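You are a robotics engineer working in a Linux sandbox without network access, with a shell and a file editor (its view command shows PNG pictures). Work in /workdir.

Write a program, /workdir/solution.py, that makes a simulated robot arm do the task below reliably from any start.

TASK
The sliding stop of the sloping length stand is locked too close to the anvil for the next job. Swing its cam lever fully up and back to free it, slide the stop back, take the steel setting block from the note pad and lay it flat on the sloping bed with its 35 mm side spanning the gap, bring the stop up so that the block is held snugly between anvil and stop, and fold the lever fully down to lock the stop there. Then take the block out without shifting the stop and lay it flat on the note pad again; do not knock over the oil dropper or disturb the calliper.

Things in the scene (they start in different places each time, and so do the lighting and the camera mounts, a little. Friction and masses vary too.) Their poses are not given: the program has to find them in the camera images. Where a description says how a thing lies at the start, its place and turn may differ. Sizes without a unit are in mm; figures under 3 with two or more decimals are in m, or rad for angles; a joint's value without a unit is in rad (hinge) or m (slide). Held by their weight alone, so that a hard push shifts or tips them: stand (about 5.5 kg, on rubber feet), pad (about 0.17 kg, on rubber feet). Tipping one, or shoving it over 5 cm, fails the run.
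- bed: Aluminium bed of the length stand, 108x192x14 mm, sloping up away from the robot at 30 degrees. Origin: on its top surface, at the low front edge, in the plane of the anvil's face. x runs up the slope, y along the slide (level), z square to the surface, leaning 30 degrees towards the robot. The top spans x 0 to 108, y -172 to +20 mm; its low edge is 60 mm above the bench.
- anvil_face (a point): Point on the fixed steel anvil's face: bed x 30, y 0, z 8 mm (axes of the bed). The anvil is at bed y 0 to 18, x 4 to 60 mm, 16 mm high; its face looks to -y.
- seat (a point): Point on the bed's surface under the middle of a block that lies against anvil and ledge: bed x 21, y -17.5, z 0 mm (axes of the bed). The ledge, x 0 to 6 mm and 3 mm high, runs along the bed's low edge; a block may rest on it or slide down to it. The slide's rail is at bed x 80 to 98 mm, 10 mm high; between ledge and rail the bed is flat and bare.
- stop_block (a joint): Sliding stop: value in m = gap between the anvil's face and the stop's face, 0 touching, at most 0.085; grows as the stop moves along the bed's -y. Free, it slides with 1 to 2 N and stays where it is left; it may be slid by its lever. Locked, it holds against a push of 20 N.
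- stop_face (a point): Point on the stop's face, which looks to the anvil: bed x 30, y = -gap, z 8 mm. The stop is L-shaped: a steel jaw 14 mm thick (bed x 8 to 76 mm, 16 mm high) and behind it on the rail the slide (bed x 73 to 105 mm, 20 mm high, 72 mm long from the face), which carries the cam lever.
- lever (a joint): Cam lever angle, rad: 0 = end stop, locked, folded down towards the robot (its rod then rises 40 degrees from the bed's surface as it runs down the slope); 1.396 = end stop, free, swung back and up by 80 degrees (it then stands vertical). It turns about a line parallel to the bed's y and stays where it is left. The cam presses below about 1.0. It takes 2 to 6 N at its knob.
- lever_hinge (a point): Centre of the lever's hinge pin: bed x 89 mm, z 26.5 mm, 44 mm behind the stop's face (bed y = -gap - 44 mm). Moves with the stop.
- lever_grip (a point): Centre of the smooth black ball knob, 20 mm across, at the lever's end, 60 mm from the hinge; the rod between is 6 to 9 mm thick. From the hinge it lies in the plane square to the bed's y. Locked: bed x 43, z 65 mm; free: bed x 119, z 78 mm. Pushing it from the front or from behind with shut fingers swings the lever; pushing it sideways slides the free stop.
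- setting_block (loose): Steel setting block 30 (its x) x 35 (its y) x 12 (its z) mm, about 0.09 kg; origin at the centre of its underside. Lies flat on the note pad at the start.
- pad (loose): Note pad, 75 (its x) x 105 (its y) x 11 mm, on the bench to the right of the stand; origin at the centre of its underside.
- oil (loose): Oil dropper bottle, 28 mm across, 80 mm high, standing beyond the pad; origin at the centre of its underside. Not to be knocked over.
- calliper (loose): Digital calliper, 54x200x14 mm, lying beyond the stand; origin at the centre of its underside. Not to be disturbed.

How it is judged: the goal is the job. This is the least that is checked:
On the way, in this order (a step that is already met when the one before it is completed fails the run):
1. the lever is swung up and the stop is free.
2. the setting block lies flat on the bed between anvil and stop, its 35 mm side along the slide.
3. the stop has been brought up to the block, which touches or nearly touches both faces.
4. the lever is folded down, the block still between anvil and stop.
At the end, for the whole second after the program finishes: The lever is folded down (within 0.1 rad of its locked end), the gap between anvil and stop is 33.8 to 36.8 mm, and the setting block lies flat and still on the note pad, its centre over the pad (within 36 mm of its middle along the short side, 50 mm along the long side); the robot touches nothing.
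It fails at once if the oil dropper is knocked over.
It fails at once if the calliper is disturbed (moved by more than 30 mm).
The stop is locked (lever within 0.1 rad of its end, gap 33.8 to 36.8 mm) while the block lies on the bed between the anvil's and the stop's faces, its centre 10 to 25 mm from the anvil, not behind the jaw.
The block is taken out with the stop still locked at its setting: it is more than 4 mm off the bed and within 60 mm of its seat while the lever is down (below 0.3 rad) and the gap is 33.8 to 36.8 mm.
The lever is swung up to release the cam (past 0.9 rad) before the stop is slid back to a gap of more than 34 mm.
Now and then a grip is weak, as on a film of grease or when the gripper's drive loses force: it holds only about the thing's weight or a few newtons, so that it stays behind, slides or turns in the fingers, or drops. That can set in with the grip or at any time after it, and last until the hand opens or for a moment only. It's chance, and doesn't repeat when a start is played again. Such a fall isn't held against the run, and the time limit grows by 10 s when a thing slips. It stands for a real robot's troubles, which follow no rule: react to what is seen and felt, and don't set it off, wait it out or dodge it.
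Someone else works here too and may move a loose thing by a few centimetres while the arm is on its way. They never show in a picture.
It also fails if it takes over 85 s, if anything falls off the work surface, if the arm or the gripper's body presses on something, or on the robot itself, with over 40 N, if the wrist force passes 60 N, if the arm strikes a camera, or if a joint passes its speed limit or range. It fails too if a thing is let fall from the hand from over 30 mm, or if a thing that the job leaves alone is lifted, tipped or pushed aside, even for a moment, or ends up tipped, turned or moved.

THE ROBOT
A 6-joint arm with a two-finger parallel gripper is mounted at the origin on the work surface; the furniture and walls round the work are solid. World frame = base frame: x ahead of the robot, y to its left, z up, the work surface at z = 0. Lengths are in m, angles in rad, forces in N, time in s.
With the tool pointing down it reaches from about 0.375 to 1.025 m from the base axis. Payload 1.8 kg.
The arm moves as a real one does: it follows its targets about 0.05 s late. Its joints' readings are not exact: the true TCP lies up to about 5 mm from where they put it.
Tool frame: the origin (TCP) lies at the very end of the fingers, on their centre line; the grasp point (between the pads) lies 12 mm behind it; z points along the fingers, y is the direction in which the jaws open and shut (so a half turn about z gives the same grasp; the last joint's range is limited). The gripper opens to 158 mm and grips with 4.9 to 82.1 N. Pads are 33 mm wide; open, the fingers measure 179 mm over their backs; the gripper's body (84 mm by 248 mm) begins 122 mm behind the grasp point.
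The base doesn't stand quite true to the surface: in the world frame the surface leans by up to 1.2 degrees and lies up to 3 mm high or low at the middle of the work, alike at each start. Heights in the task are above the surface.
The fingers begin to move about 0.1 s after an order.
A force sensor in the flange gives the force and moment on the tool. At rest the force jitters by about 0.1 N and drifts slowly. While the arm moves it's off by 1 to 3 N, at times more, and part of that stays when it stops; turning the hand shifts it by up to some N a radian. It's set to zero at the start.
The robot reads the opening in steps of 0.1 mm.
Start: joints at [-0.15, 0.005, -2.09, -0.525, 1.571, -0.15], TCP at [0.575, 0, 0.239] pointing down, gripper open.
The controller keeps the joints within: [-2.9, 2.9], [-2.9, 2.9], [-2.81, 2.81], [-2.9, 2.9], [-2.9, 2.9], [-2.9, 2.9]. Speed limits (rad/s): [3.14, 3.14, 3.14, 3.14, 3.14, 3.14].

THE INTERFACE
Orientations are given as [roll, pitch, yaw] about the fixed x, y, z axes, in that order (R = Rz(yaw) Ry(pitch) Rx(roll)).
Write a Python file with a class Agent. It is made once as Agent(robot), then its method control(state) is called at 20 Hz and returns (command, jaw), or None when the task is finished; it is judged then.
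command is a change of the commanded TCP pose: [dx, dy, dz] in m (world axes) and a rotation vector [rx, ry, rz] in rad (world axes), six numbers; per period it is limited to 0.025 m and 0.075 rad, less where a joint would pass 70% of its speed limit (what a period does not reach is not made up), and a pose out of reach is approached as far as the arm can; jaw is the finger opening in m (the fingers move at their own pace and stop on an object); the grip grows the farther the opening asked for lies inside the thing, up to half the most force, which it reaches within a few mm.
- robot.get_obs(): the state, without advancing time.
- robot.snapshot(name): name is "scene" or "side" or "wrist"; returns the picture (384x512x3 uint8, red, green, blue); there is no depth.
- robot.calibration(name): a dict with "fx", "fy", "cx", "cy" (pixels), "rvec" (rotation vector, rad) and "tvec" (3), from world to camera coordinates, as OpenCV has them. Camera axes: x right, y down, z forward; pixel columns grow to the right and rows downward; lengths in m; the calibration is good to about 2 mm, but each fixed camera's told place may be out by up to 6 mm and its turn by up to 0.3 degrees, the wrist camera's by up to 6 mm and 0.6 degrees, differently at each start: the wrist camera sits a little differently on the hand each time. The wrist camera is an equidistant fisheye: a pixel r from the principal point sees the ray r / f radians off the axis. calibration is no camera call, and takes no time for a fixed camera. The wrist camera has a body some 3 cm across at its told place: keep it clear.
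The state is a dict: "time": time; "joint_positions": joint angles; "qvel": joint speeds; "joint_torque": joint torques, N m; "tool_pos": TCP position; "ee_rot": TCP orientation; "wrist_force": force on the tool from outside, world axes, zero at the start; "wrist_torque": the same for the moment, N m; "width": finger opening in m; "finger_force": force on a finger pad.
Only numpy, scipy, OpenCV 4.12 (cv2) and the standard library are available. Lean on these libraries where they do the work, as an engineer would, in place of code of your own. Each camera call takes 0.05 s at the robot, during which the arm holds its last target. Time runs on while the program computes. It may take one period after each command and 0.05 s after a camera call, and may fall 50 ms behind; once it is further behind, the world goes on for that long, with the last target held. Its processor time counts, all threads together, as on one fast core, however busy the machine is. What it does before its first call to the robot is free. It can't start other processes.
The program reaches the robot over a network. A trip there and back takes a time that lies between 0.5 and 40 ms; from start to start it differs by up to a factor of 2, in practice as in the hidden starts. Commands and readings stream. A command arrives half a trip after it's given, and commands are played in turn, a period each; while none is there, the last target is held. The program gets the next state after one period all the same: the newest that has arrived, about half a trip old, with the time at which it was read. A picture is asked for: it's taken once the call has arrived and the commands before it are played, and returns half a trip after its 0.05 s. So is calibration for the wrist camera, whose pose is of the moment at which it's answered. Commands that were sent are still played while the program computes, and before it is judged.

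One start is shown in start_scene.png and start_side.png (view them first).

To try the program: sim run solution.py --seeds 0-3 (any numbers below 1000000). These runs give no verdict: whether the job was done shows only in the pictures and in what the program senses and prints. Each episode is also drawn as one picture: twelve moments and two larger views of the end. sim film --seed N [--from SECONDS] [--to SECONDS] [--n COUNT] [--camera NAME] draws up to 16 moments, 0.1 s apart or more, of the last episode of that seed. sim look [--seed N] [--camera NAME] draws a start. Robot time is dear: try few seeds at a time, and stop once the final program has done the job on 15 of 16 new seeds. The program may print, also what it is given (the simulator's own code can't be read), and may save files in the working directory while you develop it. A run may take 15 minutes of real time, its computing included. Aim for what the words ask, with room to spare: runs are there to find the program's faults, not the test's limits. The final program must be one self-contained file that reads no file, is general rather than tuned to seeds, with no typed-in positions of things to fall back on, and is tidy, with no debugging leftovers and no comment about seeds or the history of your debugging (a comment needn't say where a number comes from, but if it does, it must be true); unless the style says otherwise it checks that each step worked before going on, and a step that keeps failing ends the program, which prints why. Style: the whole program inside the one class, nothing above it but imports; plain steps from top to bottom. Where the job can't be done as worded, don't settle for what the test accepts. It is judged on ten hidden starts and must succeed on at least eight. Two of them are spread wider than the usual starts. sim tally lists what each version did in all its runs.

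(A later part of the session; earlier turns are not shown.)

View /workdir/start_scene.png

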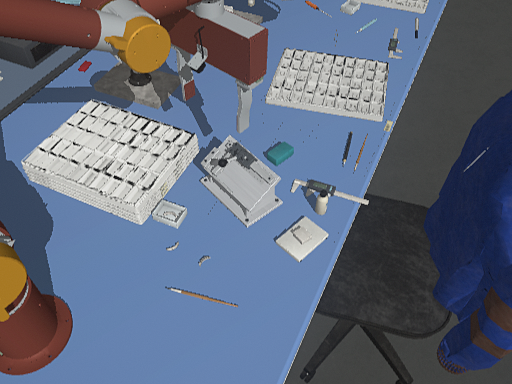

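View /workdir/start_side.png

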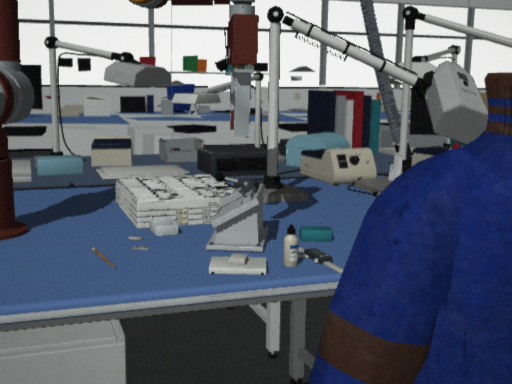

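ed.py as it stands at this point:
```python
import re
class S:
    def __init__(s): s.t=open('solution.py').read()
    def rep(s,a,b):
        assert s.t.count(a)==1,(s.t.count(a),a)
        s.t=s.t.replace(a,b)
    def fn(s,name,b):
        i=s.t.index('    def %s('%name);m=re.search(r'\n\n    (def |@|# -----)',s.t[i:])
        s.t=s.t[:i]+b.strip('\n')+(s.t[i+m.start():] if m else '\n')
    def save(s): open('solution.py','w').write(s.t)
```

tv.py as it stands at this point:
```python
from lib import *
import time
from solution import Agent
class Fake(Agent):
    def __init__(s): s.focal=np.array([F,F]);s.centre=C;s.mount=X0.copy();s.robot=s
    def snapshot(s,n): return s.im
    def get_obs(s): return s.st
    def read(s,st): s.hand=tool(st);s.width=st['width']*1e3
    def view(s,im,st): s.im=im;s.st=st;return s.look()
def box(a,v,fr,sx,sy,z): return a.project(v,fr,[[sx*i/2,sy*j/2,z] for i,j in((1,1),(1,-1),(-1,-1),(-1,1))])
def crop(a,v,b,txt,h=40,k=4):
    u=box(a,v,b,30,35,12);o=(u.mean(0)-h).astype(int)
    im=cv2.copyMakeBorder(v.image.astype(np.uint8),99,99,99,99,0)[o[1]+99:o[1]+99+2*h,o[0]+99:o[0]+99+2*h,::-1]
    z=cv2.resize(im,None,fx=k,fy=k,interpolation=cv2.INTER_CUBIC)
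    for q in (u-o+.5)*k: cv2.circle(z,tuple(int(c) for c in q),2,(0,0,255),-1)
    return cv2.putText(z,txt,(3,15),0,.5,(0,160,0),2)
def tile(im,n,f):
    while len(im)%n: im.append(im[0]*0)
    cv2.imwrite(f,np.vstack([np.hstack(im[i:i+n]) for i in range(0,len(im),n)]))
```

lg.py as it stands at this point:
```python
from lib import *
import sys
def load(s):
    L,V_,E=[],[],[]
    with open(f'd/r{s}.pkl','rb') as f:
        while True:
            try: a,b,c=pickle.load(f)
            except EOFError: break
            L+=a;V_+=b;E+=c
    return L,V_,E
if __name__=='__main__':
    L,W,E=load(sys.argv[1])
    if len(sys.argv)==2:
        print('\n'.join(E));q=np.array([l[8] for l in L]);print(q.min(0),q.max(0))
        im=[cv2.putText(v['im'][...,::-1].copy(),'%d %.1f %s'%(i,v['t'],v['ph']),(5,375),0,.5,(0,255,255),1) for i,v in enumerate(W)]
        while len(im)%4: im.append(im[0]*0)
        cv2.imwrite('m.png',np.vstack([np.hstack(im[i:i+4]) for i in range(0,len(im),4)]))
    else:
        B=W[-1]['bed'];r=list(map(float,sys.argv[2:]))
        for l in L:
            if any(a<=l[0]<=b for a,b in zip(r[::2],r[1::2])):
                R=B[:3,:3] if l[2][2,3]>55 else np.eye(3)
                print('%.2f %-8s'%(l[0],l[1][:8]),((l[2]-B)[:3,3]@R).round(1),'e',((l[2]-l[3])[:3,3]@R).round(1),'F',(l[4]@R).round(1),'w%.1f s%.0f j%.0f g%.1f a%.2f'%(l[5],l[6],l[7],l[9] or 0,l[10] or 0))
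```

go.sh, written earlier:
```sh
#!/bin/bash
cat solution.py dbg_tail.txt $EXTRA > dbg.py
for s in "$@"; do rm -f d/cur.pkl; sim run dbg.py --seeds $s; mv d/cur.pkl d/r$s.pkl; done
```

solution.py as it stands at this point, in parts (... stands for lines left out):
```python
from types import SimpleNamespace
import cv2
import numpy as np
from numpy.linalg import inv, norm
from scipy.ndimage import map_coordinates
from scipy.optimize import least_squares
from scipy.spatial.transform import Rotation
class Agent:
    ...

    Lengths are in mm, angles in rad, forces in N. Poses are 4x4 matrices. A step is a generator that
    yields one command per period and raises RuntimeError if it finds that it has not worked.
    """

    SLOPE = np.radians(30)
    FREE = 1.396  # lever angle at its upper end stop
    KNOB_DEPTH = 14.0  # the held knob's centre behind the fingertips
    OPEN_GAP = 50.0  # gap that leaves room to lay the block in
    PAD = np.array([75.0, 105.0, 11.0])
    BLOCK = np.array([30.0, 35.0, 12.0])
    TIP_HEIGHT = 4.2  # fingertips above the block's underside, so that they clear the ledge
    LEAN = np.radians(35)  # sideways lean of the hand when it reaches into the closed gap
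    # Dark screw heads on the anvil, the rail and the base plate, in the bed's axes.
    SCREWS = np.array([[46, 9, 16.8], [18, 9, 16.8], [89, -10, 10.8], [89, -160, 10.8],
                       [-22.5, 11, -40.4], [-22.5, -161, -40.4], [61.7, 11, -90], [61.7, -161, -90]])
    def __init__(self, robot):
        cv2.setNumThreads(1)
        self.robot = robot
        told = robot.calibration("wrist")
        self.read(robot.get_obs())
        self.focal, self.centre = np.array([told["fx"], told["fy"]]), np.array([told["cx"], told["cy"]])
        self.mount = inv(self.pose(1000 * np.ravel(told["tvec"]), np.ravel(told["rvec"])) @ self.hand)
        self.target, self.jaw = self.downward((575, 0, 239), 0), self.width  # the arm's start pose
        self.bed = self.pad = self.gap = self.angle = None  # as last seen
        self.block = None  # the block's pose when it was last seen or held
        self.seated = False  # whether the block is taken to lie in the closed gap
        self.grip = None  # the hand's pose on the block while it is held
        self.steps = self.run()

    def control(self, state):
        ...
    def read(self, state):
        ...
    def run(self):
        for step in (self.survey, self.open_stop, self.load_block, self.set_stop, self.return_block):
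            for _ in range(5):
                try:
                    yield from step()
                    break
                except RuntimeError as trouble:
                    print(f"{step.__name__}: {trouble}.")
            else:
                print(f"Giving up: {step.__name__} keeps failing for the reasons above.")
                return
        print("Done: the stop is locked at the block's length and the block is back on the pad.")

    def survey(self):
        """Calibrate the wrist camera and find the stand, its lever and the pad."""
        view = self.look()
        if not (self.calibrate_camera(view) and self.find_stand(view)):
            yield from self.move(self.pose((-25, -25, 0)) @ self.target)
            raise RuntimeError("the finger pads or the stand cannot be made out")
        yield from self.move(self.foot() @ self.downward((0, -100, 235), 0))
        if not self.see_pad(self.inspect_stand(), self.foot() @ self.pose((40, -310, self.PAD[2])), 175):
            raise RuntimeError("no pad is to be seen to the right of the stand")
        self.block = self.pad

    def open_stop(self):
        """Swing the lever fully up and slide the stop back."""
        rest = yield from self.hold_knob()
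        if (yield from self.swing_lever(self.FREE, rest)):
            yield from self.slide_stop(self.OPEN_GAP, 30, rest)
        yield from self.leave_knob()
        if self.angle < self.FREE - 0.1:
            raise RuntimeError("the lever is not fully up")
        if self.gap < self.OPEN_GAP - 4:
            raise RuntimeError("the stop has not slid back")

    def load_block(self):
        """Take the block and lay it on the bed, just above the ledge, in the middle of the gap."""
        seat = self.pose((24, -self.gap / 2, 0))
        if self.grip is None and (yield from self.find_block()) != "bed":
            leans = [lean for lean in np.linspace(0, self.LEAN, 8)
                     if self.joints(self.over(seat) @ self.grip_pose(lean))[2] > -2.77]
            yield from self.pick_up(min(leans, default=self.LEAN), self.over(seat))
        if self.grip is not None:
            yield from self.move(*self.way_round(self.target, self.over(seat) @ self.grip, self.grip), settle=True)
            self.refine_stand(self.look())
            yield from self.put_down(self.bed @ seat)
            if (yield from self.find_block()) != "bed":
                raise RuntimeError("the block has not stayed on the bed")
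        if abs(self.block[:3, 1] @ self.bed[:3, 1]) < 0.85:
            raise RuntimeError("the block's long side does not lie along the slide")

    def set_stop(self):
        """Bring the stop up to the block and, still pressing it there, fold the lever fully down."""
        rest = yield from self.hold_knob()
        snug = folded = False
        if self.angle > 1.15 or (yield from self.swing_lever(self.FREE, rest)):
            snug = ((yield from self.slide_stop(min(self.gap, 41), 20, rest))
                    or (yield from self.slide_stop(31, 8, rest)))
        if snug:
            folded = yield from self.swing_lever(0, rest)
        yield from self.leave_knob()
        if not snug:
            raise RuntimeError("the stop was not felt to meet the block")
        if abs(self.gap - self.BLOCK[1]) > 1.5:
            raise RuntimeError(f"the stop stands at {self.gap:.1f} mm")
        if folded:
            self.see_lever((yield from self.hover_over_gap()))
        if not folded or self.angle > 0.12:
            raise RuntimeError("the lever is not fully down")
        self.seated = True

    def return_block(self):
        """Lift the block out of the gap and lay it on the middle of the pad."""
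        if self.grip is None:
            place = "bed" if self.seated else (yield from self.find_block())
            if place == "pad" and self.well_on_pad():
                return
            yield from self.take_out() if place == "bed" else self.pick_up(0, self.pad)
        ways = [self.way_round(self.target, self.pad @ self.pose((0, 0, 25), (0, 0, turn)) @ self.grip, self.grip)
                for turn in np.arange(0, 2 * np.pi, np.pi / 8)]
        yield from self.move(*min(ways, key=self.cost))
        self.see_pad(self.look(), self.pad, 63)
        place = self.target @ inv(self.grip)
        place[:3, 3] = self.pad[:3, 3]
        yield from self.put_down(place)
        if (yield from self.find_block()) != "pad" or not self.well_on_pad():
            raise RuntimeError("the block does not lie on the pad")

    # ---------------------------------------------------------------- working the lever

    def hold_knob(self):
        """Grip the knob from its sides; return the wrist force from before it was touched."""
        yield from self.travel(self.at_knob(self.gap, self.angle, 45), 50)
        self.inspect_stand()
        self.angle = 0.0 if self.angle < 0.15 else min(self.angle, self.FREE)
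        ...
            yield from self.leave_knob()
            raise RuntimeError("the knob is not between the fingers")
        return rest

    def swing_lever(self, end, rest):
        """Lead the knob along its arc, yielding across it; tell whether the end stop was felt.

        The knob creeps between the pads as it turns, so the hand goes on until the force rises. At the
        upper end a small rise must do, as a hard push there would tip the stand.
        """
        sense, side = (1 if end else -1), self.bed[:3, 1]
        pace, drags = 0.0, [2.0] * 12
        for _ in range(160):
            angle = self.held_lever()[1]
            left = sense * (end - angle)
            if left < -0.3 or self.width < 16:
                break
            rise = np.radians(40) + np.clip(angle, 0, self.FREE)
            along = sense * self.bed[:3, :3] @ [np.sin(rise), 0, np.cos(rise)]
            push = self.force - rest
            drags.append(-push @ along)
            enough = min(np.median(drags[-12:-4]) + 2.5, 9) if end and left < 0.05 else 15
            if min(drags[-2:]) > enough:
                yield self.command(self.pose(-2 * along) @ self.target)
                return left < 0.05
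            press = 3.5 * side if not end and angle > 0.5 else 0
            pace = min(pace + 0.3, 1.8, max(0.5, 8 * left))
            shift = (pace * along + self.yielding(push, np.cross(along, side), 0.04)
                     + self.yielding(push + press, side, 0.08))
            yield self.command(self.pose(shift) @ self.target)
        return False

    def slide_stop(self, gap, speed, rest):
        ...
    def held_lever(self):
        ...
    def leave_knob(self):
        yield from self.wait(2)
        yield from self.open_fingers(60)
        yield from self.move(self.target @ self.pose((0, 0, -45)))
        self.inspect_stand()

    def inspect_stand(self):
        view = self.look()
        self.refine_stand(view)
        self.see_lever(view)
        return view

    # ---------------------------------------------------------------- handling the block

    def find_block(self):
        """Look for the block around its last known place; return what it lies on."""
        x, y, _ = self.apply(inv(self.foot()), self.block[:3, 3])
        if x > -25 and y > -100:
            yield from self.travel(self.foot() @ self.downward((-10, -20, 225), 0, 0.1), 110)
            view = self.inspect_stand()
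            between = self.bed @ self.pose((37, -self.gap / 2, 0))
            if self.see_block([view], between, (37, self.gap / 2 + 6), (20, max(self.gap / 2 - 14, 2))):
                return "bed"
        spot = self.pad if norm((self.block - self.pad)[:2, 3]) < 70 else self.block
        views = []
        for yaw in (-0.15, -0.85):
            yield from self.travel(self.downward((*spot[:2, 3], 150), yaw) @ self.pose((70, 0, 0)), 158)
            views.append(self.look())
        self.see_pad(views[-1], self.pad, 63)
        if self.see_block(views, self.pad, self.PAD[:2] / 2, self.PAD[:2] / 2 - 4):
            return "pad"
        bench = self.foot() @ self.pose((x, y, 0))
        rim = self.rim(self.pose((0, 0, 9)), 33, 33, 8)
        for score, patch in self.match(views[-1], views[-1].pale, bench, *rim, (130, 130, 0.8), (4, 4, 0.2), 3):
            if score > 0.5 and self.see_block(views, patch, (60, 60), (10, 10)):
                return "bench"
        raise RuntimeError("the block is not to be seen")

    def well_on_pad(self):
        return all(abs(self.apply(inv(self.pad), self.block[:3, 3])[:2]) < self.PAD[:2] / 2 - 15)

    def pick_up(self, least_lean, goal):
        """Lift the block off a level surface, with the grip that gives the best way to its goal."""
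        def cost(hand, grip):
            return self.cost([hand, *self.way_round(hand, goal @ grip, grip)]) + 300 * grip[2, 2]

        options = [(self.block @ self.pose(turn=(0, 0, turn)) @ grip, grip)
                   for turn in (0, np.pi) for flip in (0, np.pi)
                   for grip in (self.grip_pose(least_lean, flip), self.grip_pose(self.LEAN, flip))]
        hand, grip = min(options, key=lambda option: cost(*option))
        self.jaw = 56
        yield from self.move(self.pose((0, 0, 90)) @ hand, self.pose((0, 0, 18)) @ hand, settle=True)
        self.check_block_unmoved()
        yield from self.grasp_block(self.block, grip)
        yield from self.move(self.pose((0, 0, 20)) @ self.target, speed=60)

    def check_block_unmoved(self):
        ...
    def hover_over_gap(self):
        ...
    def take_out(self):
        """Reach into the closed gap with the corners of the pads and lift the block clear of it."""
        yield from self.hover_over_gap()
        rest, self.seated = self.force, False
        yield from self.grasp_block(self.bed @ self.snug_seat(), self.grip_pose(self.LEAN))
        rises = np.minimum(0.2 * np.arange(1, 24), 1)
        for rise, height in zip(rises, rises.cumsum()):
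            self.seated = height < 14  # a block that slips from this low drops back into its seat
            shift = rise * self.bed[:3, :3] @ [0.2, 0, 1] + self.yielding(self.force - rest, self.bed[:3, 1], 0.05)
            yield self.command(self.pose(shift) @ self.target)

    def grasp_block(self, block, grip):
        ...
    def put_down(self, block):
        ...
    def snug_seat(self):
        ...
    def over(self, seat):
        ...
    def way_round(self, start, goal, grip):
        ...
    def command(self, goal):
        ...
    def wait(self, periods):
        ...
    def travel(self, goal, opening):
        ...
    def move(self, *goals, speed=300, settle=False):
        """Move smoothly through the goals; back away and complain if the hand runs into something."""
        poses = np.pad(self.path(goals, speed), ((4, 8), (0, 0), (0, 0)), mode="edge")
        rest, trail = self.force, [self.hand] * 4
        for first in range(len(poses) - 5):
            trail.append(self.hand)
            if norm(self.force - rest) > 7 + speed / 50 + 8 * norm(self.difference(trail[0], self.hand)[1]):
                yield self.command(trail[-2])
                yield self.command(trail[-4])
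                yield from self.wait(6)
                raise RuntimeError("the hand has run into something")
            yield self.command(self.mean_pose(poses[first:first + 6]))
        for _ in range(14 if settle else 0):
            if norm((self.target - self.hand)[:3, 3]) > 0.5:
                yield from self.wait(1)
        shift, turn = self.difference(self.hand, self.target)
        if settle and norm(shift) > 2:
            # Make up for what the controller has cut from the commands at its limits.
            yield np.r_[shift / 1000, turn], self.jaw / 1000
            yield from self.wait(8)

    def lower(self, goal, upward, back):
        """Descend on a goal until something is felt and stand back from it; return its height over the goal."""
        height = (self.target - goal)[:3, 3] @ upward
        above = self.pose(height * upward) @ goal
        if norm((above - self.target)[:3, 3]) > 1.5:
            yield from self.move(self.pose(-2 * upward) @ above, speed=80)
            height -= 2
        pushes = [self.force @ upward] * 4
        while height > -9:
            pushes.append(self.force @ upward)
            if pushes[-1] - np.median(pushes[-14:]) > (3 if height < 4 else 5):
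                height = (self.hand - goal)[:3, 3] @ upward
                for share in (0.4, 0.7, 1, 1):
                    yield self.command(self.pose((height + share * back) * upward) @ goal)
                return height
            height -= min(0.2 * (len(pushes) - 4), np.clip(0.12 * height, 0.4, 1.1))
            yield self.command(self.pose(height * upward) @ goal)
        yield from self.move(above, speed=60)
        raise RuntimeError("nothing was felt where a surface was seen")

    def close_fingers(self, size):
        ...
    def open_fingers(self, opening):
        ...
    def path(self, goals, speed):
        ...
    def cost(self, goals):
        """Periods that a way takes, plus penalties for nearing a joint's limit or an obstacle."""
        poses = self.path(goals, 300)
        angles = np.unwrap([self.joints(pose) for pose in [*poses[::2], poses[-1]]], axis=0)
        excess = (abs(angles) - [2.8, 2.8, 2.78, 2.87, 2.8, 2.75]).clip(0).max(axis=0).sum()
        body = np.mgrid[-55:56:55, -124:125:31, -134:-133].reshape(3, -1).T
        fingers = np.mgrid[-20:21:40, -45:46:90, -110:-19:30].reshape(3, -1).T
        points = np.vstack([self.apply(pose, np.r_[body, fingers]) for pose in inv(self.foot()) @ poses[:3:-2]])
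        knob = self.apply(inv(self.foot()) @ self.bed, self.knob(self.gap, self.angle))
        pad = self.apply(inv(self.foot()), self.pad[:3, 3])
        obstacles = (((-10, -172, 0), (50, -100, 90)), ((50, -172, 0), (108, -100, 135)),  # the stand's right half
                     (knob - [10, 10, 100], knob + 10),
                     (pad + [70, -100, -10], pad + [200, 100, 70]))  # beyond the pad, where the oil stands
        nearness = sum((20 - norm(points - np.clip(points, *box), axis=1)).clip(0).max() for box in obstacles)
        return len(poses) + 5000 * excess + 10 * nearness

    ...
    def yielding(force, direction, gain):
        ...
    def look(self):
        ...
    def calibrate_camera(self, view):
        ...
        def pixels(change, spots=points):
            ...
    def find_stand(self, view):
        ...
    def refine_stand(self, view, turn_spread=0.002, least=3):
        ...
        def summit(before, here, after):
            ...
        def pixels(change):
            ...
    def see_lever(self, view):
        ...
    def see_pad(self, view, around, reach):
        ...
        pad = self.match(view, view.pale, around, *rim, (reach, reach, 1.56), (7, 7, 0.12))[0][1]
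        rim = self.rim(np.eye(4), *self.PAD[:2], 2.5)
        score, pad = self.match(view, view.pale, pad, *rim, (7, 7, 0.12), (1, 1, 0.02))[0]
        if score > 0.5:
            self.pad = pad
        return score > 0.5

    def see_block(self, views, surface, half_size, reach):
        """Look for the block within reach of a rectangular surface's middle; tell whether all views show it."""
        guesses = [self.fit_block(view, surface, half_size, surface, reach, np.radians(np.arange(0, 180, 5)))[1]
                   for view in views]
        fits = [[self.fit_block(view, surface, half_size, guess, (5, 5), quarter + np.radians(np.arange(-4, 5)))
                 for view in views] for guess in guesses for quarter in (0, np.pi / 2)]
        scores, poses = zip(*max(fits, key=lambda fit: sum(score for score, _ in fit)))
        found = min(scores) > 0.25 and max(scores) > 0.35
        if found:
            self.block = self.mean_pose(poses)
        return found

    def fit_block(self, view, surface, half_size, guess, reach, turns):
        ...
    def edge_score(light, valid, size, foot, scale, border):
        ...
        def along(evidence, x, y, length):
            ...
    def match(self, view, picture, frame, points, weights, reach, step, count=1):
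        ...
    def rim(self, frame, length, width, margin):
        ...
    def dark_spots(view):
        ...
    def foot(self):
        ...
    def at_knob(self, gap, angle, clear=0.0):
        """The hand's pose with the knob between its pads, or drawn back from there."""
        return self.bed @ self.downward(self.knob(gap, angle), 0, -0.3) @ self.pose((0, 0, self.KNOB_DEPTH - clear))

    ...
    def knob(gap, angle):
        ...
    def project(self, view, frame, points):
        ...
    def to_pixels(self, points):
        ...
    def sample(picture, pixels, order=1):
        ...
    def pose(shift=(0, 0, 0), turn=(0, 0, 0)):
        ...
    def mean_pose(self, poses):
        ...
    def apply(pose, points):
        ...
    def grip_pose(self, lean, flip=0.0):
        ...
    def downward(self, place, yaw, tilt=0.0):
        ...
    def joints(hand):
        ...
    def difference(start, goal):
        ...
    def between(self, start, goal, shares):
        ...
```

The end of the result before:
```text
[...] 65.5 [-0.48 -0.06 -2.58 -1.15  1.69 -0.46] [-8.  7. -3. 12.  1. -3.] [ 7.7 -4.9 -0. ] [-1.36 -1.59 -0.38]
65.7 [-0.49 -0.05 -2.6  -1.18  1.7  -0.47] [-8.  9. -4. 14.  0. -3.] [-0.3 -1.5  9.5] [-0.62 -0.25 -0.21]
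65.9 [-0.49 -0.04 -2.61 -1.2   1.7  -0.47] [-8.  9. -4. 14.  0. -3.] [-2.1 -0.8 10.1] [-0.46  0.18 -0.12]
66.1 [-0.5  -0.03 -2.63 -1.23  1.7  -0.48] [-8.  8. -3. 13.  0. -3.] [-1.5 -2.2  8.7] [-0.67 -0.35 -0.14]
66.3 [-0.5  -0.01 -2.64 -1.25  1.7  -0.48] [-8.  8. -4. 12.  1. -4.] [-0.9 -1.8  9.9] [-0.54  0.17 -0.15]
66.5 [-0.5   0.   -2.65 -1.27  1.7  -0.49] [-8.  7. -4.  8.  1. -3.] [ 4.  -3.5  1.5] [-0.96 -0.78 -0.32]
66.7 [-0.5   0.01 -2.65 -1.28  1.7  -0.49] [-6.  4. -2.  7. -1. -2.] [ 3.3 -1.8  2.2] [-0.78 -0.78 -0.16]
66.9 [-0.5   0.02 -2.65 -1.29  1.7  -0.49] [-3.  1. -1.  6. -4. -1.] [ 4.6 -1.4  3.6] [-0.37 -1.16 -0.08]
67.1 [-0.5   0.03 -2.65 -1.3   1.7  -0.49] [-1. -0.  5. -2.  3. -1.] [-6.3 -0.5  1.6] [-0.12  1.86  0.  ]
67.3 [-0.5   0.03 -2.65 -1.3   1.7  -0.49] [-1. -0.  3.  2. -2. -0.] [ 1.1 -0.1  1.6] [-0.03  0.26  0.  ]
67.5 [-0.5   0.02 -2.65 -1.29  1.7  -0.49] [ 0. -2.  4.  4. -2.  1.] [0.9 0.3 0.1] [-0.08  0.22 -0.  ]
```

```bash
cd /workdir; python3 - <<'E'
from ed import S
s=S()
s.rep('''        self.seated = False  # whether the block is taken to lie in the closed gap
''','''        self.lies_on = None  # "pad", "bed" or "bench" while it is known where the block lies
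''')
s.rep('''KNOB_DEPTH = 14.0  # the held knob's centre behind the fingertips
''','''KNOB_DEPTH = 21.0  # the held knob's centre behind the fingertips
    FOLLOW = 0.3  # share of the lever's turn that the hand makes with it
''')
s.fn('load_block','''
    def load_block(self):
        """Take the block and lay it on the bed, just above the ledge, in the middle of the gap."""
        seat = self.pose((24, -self.gap / 2, 0))
        yield from self.find_block()
        if self.lies_on in ("pad", "bench"):
            leans = [lean for lean in np.linspace(0, self.LEAN, 8)
                     if self.joints(self.over(seat) @ self.grip_pose(lean))[2] > -2.78]
            yield from self.pick_up(min(leans, default=self.LEAN), self.over(seat))
        if self.grip is not None:
            yield from self.carry([self.over(seat)])
            self.refine_stand(self.look())
            yield from self.put_down(self.bed @ seat)
            yield from self.find_block()
        if self.lies_on != "bed":
            raise RuntimeError("the block has not stayed on the bed")
        if abs(self.block[:3, 1] @ self.bed[:3, 1]) < 0.85:
            self.lies_on = None
            raise RuntimeError("the block's long side does not lie along the slide")
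''')
s.rep('''        self.seated = True
''','')
s.fn('return_block','''
    def return_block(self):
        """Lift the block out of the gap and lay it on the middle of the pad."""
        yield from self.find_block()
        if self.lies_on == "bed":
            yield from self.take_out()
        elif self.lies_on and not self.well_on_pad():
            yield from self.pick_up(0, self.pad)
        if self.grip is not None:
            turns = np.arange(0, 2 * np.pi, np.pi / 6)
            yield from self.carry([self.pad @ self.pose((0, 0, 22), (0, 0, turn)) for turn in turns])
            self.see_pad(self.look(), self.pad, 63)
            place = self.target @ inv(self.grip)
            place[:3, 3] = self.pad[:3, 3]
            yield from self.put_down(place)
            yield from self.find_block()
        if not self.well_on_pad():
            raise RuntimeError("the block does not lie on the pad")
''')
s.rep('''        rest = yield from self.hold_knob()
        if (yield''','''        rest = yield from self.hold_knob(self.FREE)
        if (yield''')
s.rep('''        rest = yield from self.hold_knob()
        snug = folded = False
        if self.angle > 1.15 or (yield from self.swing_lever(self.FREE, rest)):
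            snug = ((yield from self.slide_stop(min(self.gap, 41), 20, rest))
                    or (yield from self.slide_stop(31, 8, rest)))
        if snug:
            folded = yield from self.swing_lever(0, rest)
''','''        clamped = self.angle < 1.15
        snug = self.angle < 0.8 and abs(self.gap - self.BLOCK[1]) < 0.8
        rest = yield from self.hold_knob(self.FREE if clamped and not snug else 0)
        if not snug and (not clamped or (yield from self.swing_lever(self.FREE, rest))):
            snug = ((yield from self.slide_stop(min(self.gap, 41), 20, rest))
                    or (yield from self.slide_stop(31, 8, rest)))
        folded = snug and (yield from self.swing_lever(0, rest))
''')
s.fn('hold_knob','''
    def hold_knob(self, end):
        """Grip the knob from its sides for a swing to an end; return the wrist force before the grip.

        The knob creeps between the pads as it turns, so it is gripped off centre to leave room for that.
        """
        yield from self.travel(self.at_knob(self.gap, self.angle, 48), 50)
        self.inspect_stand()
        self.angle = 0.0 if self.angle < 0.1 else min(self.angle, self.FREE)
        room = self.pose((3.5 * (self.angle - end), 0, 0))
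        yield from self.move(self.at_knob(self.gap, self.angle) @ room, speed=100, settle=True)
        rest = self.force
        if not (yield from self.close_fingers(20)):
            yield from self.leave_knob()
            raise RuntimeError("the fingers do not hold the knob")
        return rest
''')
s.rep('''        The knob creeps between the pads as it turns, so the hand goes on until the force rises. At the
        upper end a small rise must do, as a hard push there would tip the stand.''','''        At the upper end a small rise in force must do, as a hard push there would tip the stand.''')
s.rep('left < -0.3 or','left < -0.25 or')
s.rep('if end and left < 0.05 else','if end and left < 0.12 else')
s.rep('return left < 0.05','return left < 0.12')
s.rep('max(0.5, 8 * left))','max(0.5, 10 * (left - 0.12)))')
s.rep('''side, 0.08))
            yield self.command(self.pose(shift) @ self.target)''','''side, 0.08))
            knob = self.apply(self.target, (0, 0, -self.KNOB_DEPTH))
            turn = sense * self.FOLLOW * pace / 60 * side
            yield self.command(self.pose(knob + shift, turn) @ self.pose(-knob) @ self.target)''')
s.rep('''        return self.bed @ self.downward(self.knob(gap, angle), 0, -0.3) @ self.pose((0, 0, self.KNOB_DEPTH - clear))''','''        hand = self.downward(self.knob(gap, angle), 0, 0.3 - self.FOLLOW * angle - self.SLOPE)
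        return self.bed @ hand @ self.pose((0, 0, self.KNOB_DEPTH - clear))''')
s.rep('self.pose((0, 0, -45))','self.pose((0, 0, -52))')
s.fn('find_block','''
    def find_block(self):
        """Unless it is known where the block is, look for it around its last known place."""
        if self.lies_on or self.grip is not None:
            return
        x, y, _ = self.apply(inv(self.foot()), self.block[:3, 3])
        if x > -25 and y > -100:
            yield from self.travel(self.foot() @ self.downward((-10, -20, 225), 0, 0.1), 110)
            view = self.inspect_stand()
            between = self.bed @ self.pose((37, -self.gap / 2, 0))
            if self.see_block([view], between, (37, self.gap / 2 + 6), (20, max(self.gap / 2 - 14, 2))):
                self.lies_on = "bed"
                return
        bench = self.foot() @ self.pose((min(x, -50) if y > -190 else x, y, 0))
        spot = (*self.pad[:2, 3], 160) if norm((self.block - self.pad)[:2, 3]) < 70 else (*bench[:2, 3], 230)
        views = []
        for yaw in (-0.15, -0.85):
            yield from self.travel(self.downward(spot, yaw) @ self.pose((70, 0, 0)), 158)
            views.append(self.look())
        self.see_pad(views[-1], self.pad, 63)
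        if self.see_block(views, self.pad, self.PAD[:2] / 2, self.PAD[:2] / 2 - 4):
            self.lies_on = "pad"
            return
        rim = self.rim(self.pose((0, 0, 9)), 33, 33, 8)
        for score, patch in self.match(views[-1], views[-1].pale, bench, *rim, (130, 130, 0.8), (4, 4, 0.2), 3):
            if score > 0.5 and self.see_block(views, patch, (60, 60), (10, 10)):
                self.lies_on = "bench"
                return
        raise RuntimeError("the block is not to be seen")
''')
s.fn('well_on_pad','''
    def well_on_pad(self):
        offset = self.apply(inv(self.pad), self.block[:3, 3])[:2]
        return self.lies_on == "pad" and all(abs(offset) < self.PAD[:2] / 2 - 15)
''')
s.rep('''        def cost(hand, grip):
            return self.cost([hand, *self.way_round(hand, goal @ grip, grip)]) + 300 * grip[2, 2]
''','''        def cost(hand, grip):
            leaning = 300 * (1 + grip[2, 2])
            return self.cost([hand, *self.way_round(hand, goal @ grip, grip, 140)]) + leaning
''')
s.rep('''        self.jaw = 56
''','''        self.jaw, self.lies_on = 56, None
''')
s.rep('self.grasp_block(self.block, grip)','self.grasp_block(hand @ inv(grip), grip)')
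s.rep('rest, self.seated = self.force, False','rest, self.lies_on = self.force, None')
s.rep('self.seated = height < 14  # a block that slips from this low drops back into its seat','self.lies_on = "bed" if height < 14 else None  # from this low it would slip back into its seat')
s.fn('put_down','''
    def carry(self, places):
        """Take the held block by the best way to the handiest of some poses."""
        ways = [self.way_round(self.target, place @ self.grip, self.grip, height)
                for place in places for height in (100, 140, 180)]
        yield from self.move(*min(ways, key=self.cost), settle=True)

    def put_down(self, block):
        """Lower the held block to a pose until it touches, let go and lift the hand off it."""
        yield from self.lower(block @ self.grip, block[:3, 2], back=0.8)
        # On the slope the block follows the lower finger: ease it down to the ledge, then open past that.
        self.grip = None
        for opening in range(28, 42, 2):
            self.jaw = opening
            yield from self.wait(1)
        yield from self.open_fingers(56)
        yield from self.move(self.pose(8 * block[:3, 2] + [0, 0, 12]) @ self.target, speed=80)
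''')
s.fn('way_round','''
    def way_round(self, start, goal, grip, height):
        """Hand poses that take the block round the front of the stand, from one hand pose to another."""
        way = []
        for hand in (start, goal):
            block = inv(self.foot()) @ hand @ inv(grip)
            if block[2, 2] < 0.97:
                block = self.pose((-52, -18, height + 10))  # level, in front of the gap
            else:
                block[:3, 3] = min(block[0, 3], -52), max(block[1, 3], -245), height - 10
            way.append(self.foot() @ block @ grip)
        return [*way, goal]
''')
s.rep('''        shift, turn = self.difference(self.hand, self.target)
        if settle and norm(shift) > 2:
            # Make up for what the controller has cut from the commands at its limits.
            yield np.r_[shift / 1000, turn], self.jaw / 1000
            yield from self.wait(8)
''','''        if settle and norm((self.target - self.hand)[:3, 3]) > 2.5:
            # Make up for what the controller has cut from the commands at its limits.
            yield from self.wait(6)
            self.target = self.hand
            yield from self.move(goals[-1], speed=50)
            yield from self.wait(8)
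''')
s.rep('while height > -9:','while height > -12:')
s.rep('[2.8, 2.8, 2.78, 2.87, 2.8, 2.75]','[2.8, 2.8, 2.795, 2.88, 2.8, 2.75]')
s.save()
E
cat > tp.py <<'E'
from tv import *
rng=np.random.default_rng(0)
class P(Fake):
    def move(s,*g,speed=300,settle=False):
        ps=s.path(g,speed);q=np.unwrap([s.q]+[s.joints(p) for p in ps],axis=0);s.q=q[-1];s.n+=len(ps)+7
        pen=s.cost(g)-len(s.path(g,300)) if len(ps)>30 else 0
        if q[:,2].min()<-2.803 or abs(q).max()>2.89 or pen>100: s.bad.append((s.ph,round(q[:,2].min(),3),round(q[:,3].min(),2),round(abs(q[:,5]).max(),2),round(pen)))
        s.target=s.hand=g[-1];yield
    def check_block_unmoved(s): pass
    def grasp_block(s,b,g): yield from s.move(b@g);s.grip=g
st=[(428,-72,5),(428,-72,5),(428,40,-25),(430,-70,-25),(440,40,8),(463,-24,0),(463,-60,4),(463,-60,4),(466,-32,-16),(465,30,-20),(478,-55,3),(493,20,-2),(500,-54,-10),(520,0,0),(570,36,-17),(570,-70,5)]
for x,y,w in st*2:
    a=P();a.bed=a.pose((x,y,4),(.017,0,np.radians(w)))@a.pose((0,0,60),(0,-a.SLOPE,0));a.gap=53;a.angle=1.396;a.bad=[];a.n=0
    while True:
        a.pad=a.pose((rng.uniform(420,545),rng.uniform(-355,-260),10),(0,0,np.radians(rng.uniform(78,102))));pf=(inv(a.foot())@a.pad)[:2,3]
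        if pf[1]<-255: break
    a.block=a.pad@a.pose((rng.uniform(-12,12),rng.uniform(-25,25),0),(0,0,rng.uniform(0,3.14)))
    a.target=a.downward((*a.pad[:2,3],160),-.85)@a.pose((70,0,0));a.q=a.joints(a.target)
    seat=a.pose((24,-26,0));lean=min([l for l in np.linspace(0,a.LEAN,8) if a.joints(a.over(seat)@a.grip_pose(l))[2]>-2.78],default=a.LEAN)
    t=time.process_time()
    a.ph='pick';list(a.pick_up(lean,a.over(seat)));l=np.degrees(np.arccos(-a.grip[2,2]));a.ph='carry';list(a.carry([a.over(seat)]));a.ph='put';list(a.move(a.bed@seat@a.grip));list(a.move(a.pose(8*a.bed[:3,2]+[0,0,12])@a.target))
    a.ph='view';list(a.travel(a.foot()@a.downward((-10,-20,225),0,.1),110));a.ph='knob';list(a.move(a.at_knob(53,1.39)));list(a.move(a.at_knob(35,-.1)));list(a.move(a.at_knob(35,-.1,52)))
    a.gap=35;a.angle=0;a.grip=a.grip_pose(a.LEAN);seat=a.pose((21.5,-17.5,0));a.ph='out';list(a.move(a.foot()@a.pose((-10,-10,170))@a.grip,a.over(seat)@a.grip,a.bed@seat@a.grip,a.bed@seat@a.pose((4.2,0,21))@a.grip))
    a.ph='back';list(a.carry([a.pad@a.pose((0,0,22),(0,0,t)) for t in np.arange(0,6.28,np.pi/6)]))
    print(x,y,w,pf.round(),round(np.degrees(lean)),round(l),a.n/20,'leandir',round(np.degrees(np.arctan2(-a.target[1,2],-a.target[0,2]))),round(time.process_time()-t,1),[tuple(map(str,b)) for b in a.bad])
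E
OMP_NUM_THREADS=1 python3 tp.py
```

```text
428 -72 5 [  49. -262.] 35 35 18.35 leandir 19 0.2 [('carry', '-2.839', '-2.81', '1.77', '220'), ('out', '-2.816', '-2.85', '1.43', '105'), ('back', '-2.85', '-2.83', '2.39', '371')]
428 -72 5 [  74. -287.] 35 35 19.4 leandir 6 0.3 [('carry', '-2.839', '-2.81', '1.77', '219'), ('out', '-2.816', '-2.85', '1.43', '105'), ('back', '-2.85', '-2.83', '2.57', '272')]
428 40 -25 [ 177. -309.] 20 20 17.5 leandir 79 0.2 [('knob', '-2.881', '-1.7', '0.15', '0'), ('knob', '-2.881', '-1.7', '0.16', '0'), ('out', '-2.855', '-1.26', '2.55', '301')]
430 -70 -25 [ 122. -257.] 25 35 17.2 leandir -4 0.2 [('knob', '-2.831', '-1.67', '0.15', '0'), ('knob', '-2.832', '-1.67', '0.16', '0'), ('out', '-2.822', '-1.75', '2.19', '135')]
440 40 8 [ -46. -336.] 35 35 18.4 leandir 101 0.2 []
463 -24 0 [  68. -271.] 20 20 18.3 leandir -3 0.2 []
463 -60 4 [  17. -257.] 20 20 18.15 leandir 3 0.2 []
463 -60 4 [  -2. -271.] 20 20 18.5 leandir -8 0.2 []
466 -32 -16 [  74. -258.] 15 15 18.5 leandir 2 0.2 []
465 30 -20 [ 163. -260.] 10 10 17.2 leandir 19 0.2 []
/workdir/tp.py:21: RuntimeWarning: invalid value encountered in arccos
  a.ph='pick';list(a.pick_up(lean,a.over(seat)));l=np.degrees(np.arccos(-a.grip[2,2]));a.ph='carry';list(a.carry([a.over(seat)]));a.ph='put';list(a.move(a.bed@seat@a.grip));list(a.move(a.pose(8*a.bed[:3,2]+[0,0,12])@a.target))
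Traceback (most recent call last):
  File "/workdir/tp.py", line 25, in <module>
    print(x,y,w,pf.round(),round(np.degrees(lean)),round(l),a.n/20,'leandir',round(np.degrees(np.arctan2(-a.target[1,2],-a.target[0,2]))),round(time.process_time()-t,1),[tuple(map(str,b)) for b in a.bad])
                                                   ~~~~~^^^
ValueError: cannot convert float NaN to integer
```

```bash
cd /workdir; python3 -c "
import cv2,numpy as np
from scipy.spatial.transform import Rotation as Ro
a=cv2.imread('start_side.png');z=cv2.resize(a[0:150,190:300],None,fx=6,fy=6,interpolation=cv2.INTER_CUBIC)
R=Ro.from_rotvec([ 1.7219059 , -0.0742086 ,  0.01996759]);t=np.array([-0.55614945,  0.10617601,  1.452034  ])
b=cv2.imread('start_scene.png');y=cv2.resize(b[0:150,150:290],None,fx=6,fy=6,interpolation=cv2.INTER_CUBIC)
R2=Ro.from_rotvec([ 2.20193049, -1.01588816,  0.34625591]);t2=np.array([-0.475222  ,  0.30250424,  0.95471143])
for x,h in [(0,0),(-42,134),(-70,134),(-70,110),(85,227)]:
  P=[.573+x/1e3,0,.237+h/1e3];p=R.apply(P)+t;u=p[:2]/p[2]*632.7+[243.6,192.1];cv2.circle(z,tuple(((u-[190,0]+.5)*6).astype(int)),4,(0,255,0),-1)
  p=R2.apply(P)+t2;u=p[:2]/p[2]*466.2+[255.4,186];cv2.circle(y,tuple(((u-[150,0]+.5)*6).astype(int)),4,(0,255,0),-1)
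cv2.imwrite('m.png',np.hstack([z,y]))"
```

View /workdir/m.png

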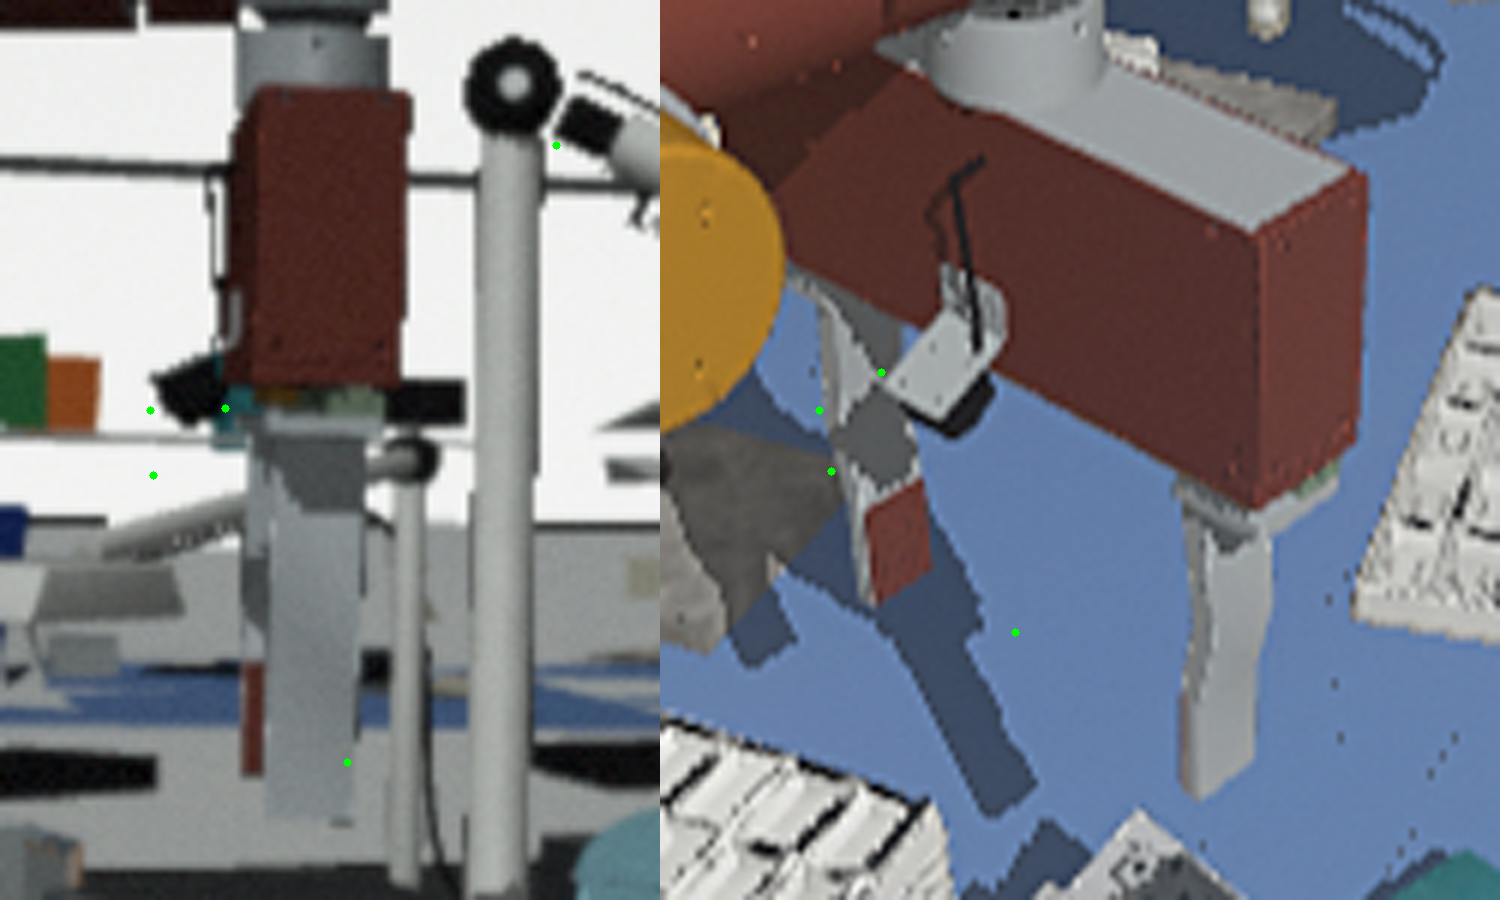

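```bash
cd /workdir; python3 - <<'E'
from ed import S
s=S()
s.rep('self.bed = self.pad = self.gap','self.bed = self.pad = self.oil = self.gap')
s.rep('''        if not self.see_pad(self.inspect_stand(), self.foot() @ self.pose((40, -310, self.PAD[2])), 175):
            raise RuntimeError("no pad is to be seen to the right of the stand")
''','''        view = self.inspect_stand()
        if not self.see_pad(view, self.foot() @ self.pose((40, -310, self.PAD[2])), 175):
            raise RuntimeError("no pad is to be seen to the right of the stand")
''')
s.rep('''        self.see_pad(views[-1], self.pad, 63)
''','''        self.see_pad(views[-1], self.pad, 63)
        if at_pad:
            self.see_oil(views[0])
''')
s.rep('''        spot = (*self.pad[:2, 3], 160) if norm((self.block - self.pad)[:2, 3]) < 70 else (*bench[:2, 3], 230)
''','''        at_pad = norm((self.block - self.pad)[:2, 3]) < 70
        spot = (*self.pad[:2, 3], 160) if at_pad else (*bench[:2, 3], 230)
''')
s.rep('''    def see_block(''','''    def see_oil(self, view):
        """Find the foot of the oil dropper, seen from above as a small disc on the bench beyond the pad."""
        turn = np.linspace(0, 2 * np.pi, 12, endpoint=False)
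        rings = [np.c_[radius * np.cos(turn), radius * np.sin(turn), np.full(12, 35)] for radius in (10, 25)]
        beyond = self.pose(self.pad[:3, 3] + [130, 20, -self.PAD[2]])
        self.oil = self.match(view, view.off_bench, beyond, np.vstack(rings), np.repeat([1, -1], 12),
                              (110, 110, 0), (3, 3, 1))[0][1]

    def see_block(''')
s.rep('''        pad = self.apply(inv(self.foot()), self.pad[:3, 3])
''','''        oil = self.apply(inv(self.foot()), self.oil[:3, 3])
''')
s.rep('''(knob - [10, 10, 100], knob + 10),
                     (pad + [70, -100, -10], pad + [200, 100, 70]))  # beyond the pad, where the oil stands''','''(knob - [10, 10, 100], knob + 10), (oil - [24, 24, 0], oil + [24, 24, 85]))''')
s.rep('fingers = np.mgrid[-20:21:40, -45:46:90, -110:-19:30]','fingers = np.mgrid[-17:18:34, -38:39:76, -120:1:20]')
s.fn('way_round','''
    def way_round(self, start, goal, grip, height):
        """Hand poses that take the block round the front of the stand, from one hand pose to another."""
        def way_out(hand):
            block = inv(self.foot()) @ hand @ inv(grip)
            if block[2, 2] < 0.97:  # over the bed: come level first, so that the arm does not fold too far
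                return [self.pose((10, -18, 122)), self.pose((-52, -18, max(height, 120)))]
            block[:3, 3] = min(block[0, 3], -52), max(block[1, 3], -245), height - 10
            return [block]

        return [self.foot() @ block @ grip for block in way_out(start) + way_out(goal)[::-1]] + [goal]
''')
s.rep('''        hand = self.downward(self.knob(gap, angle), 0, 0.3 - self.FOLLOW * angle - self.SLOPE)
''','''        tilt = np.interp(norm(self.apply(self.bed, self.knob(30, 0))[:2]), (400, 480), (0, 0.3))  # within reach
        hand = self.downward(self.knob(gap, angle), 0, tilt - self.FOLLOW * angle - self.SLOPE)
''')
s.save()
E
sed -i 's/np.arccos(-a.grip\[2,2\])/np.arccos(min(1,-a.grip[2,2]))/; s/^    a.target=a.downward/    a.oil=a.pose(a.pad[:3,3]+[rng.uniform(90,170),rng.uniform(-30,70),-11])\n&/' tp.py; OMP_NUM_THREADS=1 python3 tp.py; ./go.sh 25; python3 lg.py 25
```

```text
428 -72 5 [  49. -262.] 35 35 18.65 leandir 19 0.3 [('out', '-2.816', '-2.85', '1.43', '105'), ('back', '-2.801', '-2.83', '2.39', '132')]
428 -72 5 [  60. -272.] 35 35 18.2 leandir 9 0.3 [('out', '-2.816', '-2.85', '1.43', '105')]
428 40 -25 [ 210. -270.] 20 20 17.15 leandir 3 0.3 []
430 -70 -25 [ 122. -257.] 25 25 17.4 leandir -4 0.3 []
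440 40 8 [  53. -337.] 35 35 18.3 leandir 72 0.3 []
463 -24 0 [  36. -297.] 20 20 19.15 leandir 1 0.3 []
463 -60 4 [  17. -257.] 20 20 18.45 leandir 3 0.3 []
463 -60 4 [ -26. -272.] 20 20 17.95 leandir 155 0.2 []
466 -32 -16 [  72. -300.] 15 15 17.25 leandir 65 0.3 []
465 30 -20 [ 187. -302.] 10 10 18.0 leandir 22 0.3 []
478 -55 3 [ -46. -291.] 0 0 16.5 leandir 31 0.3 []
493 20 -2 [ -24. -350.] 0 0 17.3 leandir 27 0.3 []
500 -54 -10 [  36. -262.] 0 0 17.75 leandir 153 0.3 [('back', '-2.815', '-2.39', '1.84', '99')]
520 0 0 [ -24. -318.] 0 0 16.55 leandir 32 0.3 []
570 36 -17 [  76. -359.] 0 0 16.95 leandir 48 0.3 []
570 -70 5 [-156. -271.] 0 0 16.4 leandir 58 0.2 []
428 -72 5 [   1. -269.] 35 35 18.7 leandir -7 0.3 [('out', '-2.816', '-2.85', '1.43', '105')]
428 -72 5 [  59. -275.] 35 35 19.0 leandir -5 0.3 [('out', '-2.816', '-2.85', '1.43', '105')]
428 40 -25 [ 185. -325.] 20 20 17.2 leandir 4 0.3 []
430 -70 -25 [ 120. -258.] 25 25 17.2 leandir -5 0.3 [('carry', '-2.776', '-2.01', '1.26', '166')]
440 40 8 [ -54. -356.] 35 35 17.65 leandir 57 0.3 []
463 -24 0 [  76. -328.] 20 20 18.9 leandir 80 0.3 []
463 -60 4 [ -20. -271.] 20 20 18.45 leandir 155 0.3 []
463 -60 4 [  19. -271.] 20 20 17.65 leandir 156 0.3 []
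466 -32 -16 [ 121. -262.] 15 15 19.15 leandir 0 0.3 []
465 30 -20 [ 175. -299.] 10 10 17.65 leandir 8 0.3 []
478 -55 3 [  27. -290.] 0 0 17.45 leandir 141 0.3 []
493 20 -2 [  46. -361.] 0 0 17.2 leandir 60 0.3 []
500 -54 -10 [  22. -284.] 0 0 16.7 leandir 127 0.3 []
520 0 0 [  23. -277.] 0 0 17.8 leandir 171 0.3 []
570 36 -17 [  68. -374.] 0 0 16.5 leandir 36 0.3 []
570 -70 5 [ -98. -276.] 0 0 16.2 leandir 81 0.2 []
seed 25: ran (67.39 s, 3.21 s of it while the program computed)
  peaks (forces smoothed over 0.04 s; joint_speed as a share of its limit): {'wrist_N': 18.96, 'joint_speed': 0.58}
  printed:
    set_stop: the lever is not fully down.
    Done: the stop is locked at the block's length and the block is back on the pad.
seed 25 drawn, picture: /workdir/pics/film_8_25.png
1 run
  0.1-  0.1   refine_stand -> True | [462.6 -25.6  64.6   1.4 -30.2  -0.7]
  0.1-  1.3   move -> None
  1.3-  1.3   refine_stand -> True | [464.5 -27.8  66.    1.4 -30.2  -0.8]
  1.3-  1.3   see_lever -> None | gap 10.2 ang -0.10
  1.3-  1.3   see_pad -> True | [ 461.4 -299.6   11.2   -0.2   -1.2   87. ]
  0.0-  1.3  survey -> None
  1.3-  2.5     move -> None
  1.3-  2.5    travel -> None
  2.6-  2.6    refine_stand -> True | [463.4 -27.6  65.7   1.4 -30.3  -0.8]
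  2.6-  2.6    see_lever -> None | gap 12.8 ang 0.10
  2.6-  4.2    move -> None
  4.2-  5.1    close_fingers -> True | w=18.2 sq=41
  1.3-  5.1   hold_knob -> [-1.38  0.52  0.36]
  5.1-  9.6   swing_lever -> True | gap 12.8 ang 0.10
  9.6- 10.8   slide_stop -> False | gap 12.8 ang 0.10
 10.9- 11.2    open_fingers -> None
 11.2- 11.8    move -> None
 11.9- 11.9    refine_stand -> True | [464.6 -26.3  65.5   1.4 -30.3  -0.9]
 11.9- 11.9    see_lever -> None | gap 53.2 ang 1.38
 10.8- 11.9   leave_knob -> None
  1.3- 11.9  open_stop -> None
 11.9- 13.4     move -> None
 11.9- 13.4    travel -> None
 13.4- 14.4     move -> None
 13.4- 14.4    travel -> None
 14.4- 14.4    see_pad -> True | [ 464.3 -301.8   11.1   -0.2   -1.2   85.9]
 14.4- 14.4    see_oil -> None
 14.4- 14.4    see_block -> True | [ 467.8 -306.1   11.    -1.2   -0.3  154.4] [0.59 0.82 0.62 0.84 0.35 0.59 0.62 0.84 0.35 0.6 ]
 11.9- 14.4   find_block -> None
 14.4- 17.5    move -> None
 17.6- 17.6     see_pad -> True | [ 462.3 -300.6   11.1   -0.2   -1.2   85.9]
 17.5- 17.6    check_block_unmoved -> None | [ 467.8 -306.1   11.    -1.2   -0.3  154.4] [0.34 0.28]
 17.6- 20.2     lower -> -5.38
 20.2- 21.2     close_fingers -> True | w=29.2 sq=41
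 17.6- 21.2    grasp_block -> None
 21.2- 21.9    move -> None
 14.4- 21.9   pick_up -> None
 21.9- 25.1    move -> None
 21.9- 25.1   carry -> None
 25.1- 25.1   refine_stand -> True | [464.4 -26.3  63.    1.3 -30.3  -0.8]
 25.1- 25.6     move -> None
 25.1- 27.4    lower -> -0.15 | [ 24.1 -27.1  -0.2  -0.1  -0.1   0. ]
 27.7- 28.0    open_fingers -> None
 28.0- 28.6    move -> None
 25.1- 28.6   put_down -> None
 28.6- 29.9     move -> None
 29.9- 31.6     move -> None
 28.6- 31.6    travel -> None
 31.7- 31.7    refine_stand -> True | [464.1 -27.4  65.6   1.3 -30.3  -0.8]
 31.7- 31.7    see_lever -> None | gap 54.2 ang 1.38
 31.7- 31.7    see_block -> True | [488.2 -54.9  79.2   0.7 -30.3   0.3] [0.39 0.4  0.28]
 28.6- 31.7   find_block -> None
 11.9- 31.7  load_block -> None
 31.7- 32.7     move -> None
 31.7- 32.7    travel -> None
 32.8- 32.8    refine_stand -> True | [464.1 -28.   65.2   1.3 -30.3  -0.9]
 32.8- 32.8    see_lever -> None | gap 53.2 ang 1.38
 32.8- 34.4    move -> None
 34.4- 35.4    close_fingers -> True | w=18.0 sq=41
 31.7- 35.4   hold_knob -> [-1.23 -0.04  1.83]
 35.4- 36.1   slide_stop -> False | gap 53.2 ang 1.38
 36.1- 37.2   slide_stop -> True | gap 53.2 ang 1.38
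 37.2- 39.7   swing_lever -> False | gap 53.2 ang 1.38
 39.8- 40.1    open_fingers -> None
 40.1- 40.7    move -> None
 40.7- 40.7    refine_stand -> True | [464.7 -27.3  66.7   1.3 -30.3  -0.7]
 40.7- 40.7    see_lever -> None | gap 35.5 ang 0.32
 39.7- 40.7   leave_knob -> None
 31.7- 40.7  set_stop -> EXC the lever is not fully down
 40.7- 41.4     move -> None
 40.7- 41.4    travel -> None
 41.5- 41.5    refine_stand -> True | [465.7 -28.   67.4   1.3 -30.3  -0.8]
 41.5- 41.5    see_lever -> None | gap 35.2 ang 0.32
 41.5- 43.1    move -> None
 43.1- 44.1    close_fingers -> True | w=18.2 sq=41
 40.7- 44.1   hold_knob -> [-1.03 -0.03  0.9 ]
 44.1- 45.7   swing_lever -> True | gap 35.2 ang 0.32
 45.8- 46.1    open_fingers -> None
 46.1- 46.7    move -> None
 46.8- 46.8    refine_stand -> True | [465.1 -27.1  67.    1.3 -30.2  -0.7]
 46.8- 46.8    see_lever -> None | gap 35.5 ang 0.06
 45.7- 46.8   leave_knob -> None
 46.8- 50.1    move -> None
 50.2- 50.2    refine_stand -> True | [464.5 -26.4  62.4   1.4 -30.3  -0.7]
 46.8- 50.2   hover_over_gap -> 
 50.2- 50.2   see_lever -> None | gap 34.5 ang 0.02
 40.7- 50.2  set_stop -> None
 50.2- 50.2   find_block -> None
 50.3- 50.3     refine_stand -> True | [464.5 -26.4  62.4   1.4 -30.3  -0.7]
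 50.2- 50.3    hover_over_gap -> 
 50.3- 50.8      move -> None
 50.3- 52.7     lower -> -1.59
 52.7- 53.7     close_fingers -> True | w=28.3 sq=41
 50.3- 53.7    grasp_block -> None
 50.2- 54.8   take_out -> None
 54.8- 58.1    move -> None
 54.8- 58.1   carry -> None
 58.1- 58.1   see_pad -> True | [ 464.3 -300.8   11.1   -0.2   -1.2   85.9]
 58.1- 58.6     move -> None
 58.1- 60.2    lower -> 0.79 | [  -0.8   -1.2    0.7   -0.1   -0.2 -120. ]
 60.6- 60.9    open_fingers -> None
 60.9- 61.5    move -> None
 58.1- 61.5   put_down -> None
 61.5- 62.3     move -> None
 62.3- 64.2     move -> None
 61.5- 64.2    travel -> None
 64.3- 65.2     move -> None
 64.3- 65.2    travel -> None
 65.3- 65.3    see_pad -> True | [ 464.3 -300.8   11.1   -0.2   -1.2   85.9]
 65.3- 65.3    see_oil -> None
 65.3- 65.3    see_block -> True | [ 464.5 -301.5   11.1   -1.2   -0.5  145.4] [0.8  0.76 0.81 0.76 0.47 0.52 0.81 0.76 0.47 0.52]
 61.5- 65.3   find_block -> None
 50.2- 65.3  return_block -> None
[-0.75 -0.33 -2.78 -2.55  0.93 -0.52] [ 0.09  0.82 -1.94 -0.25  1.76  1.75]
```

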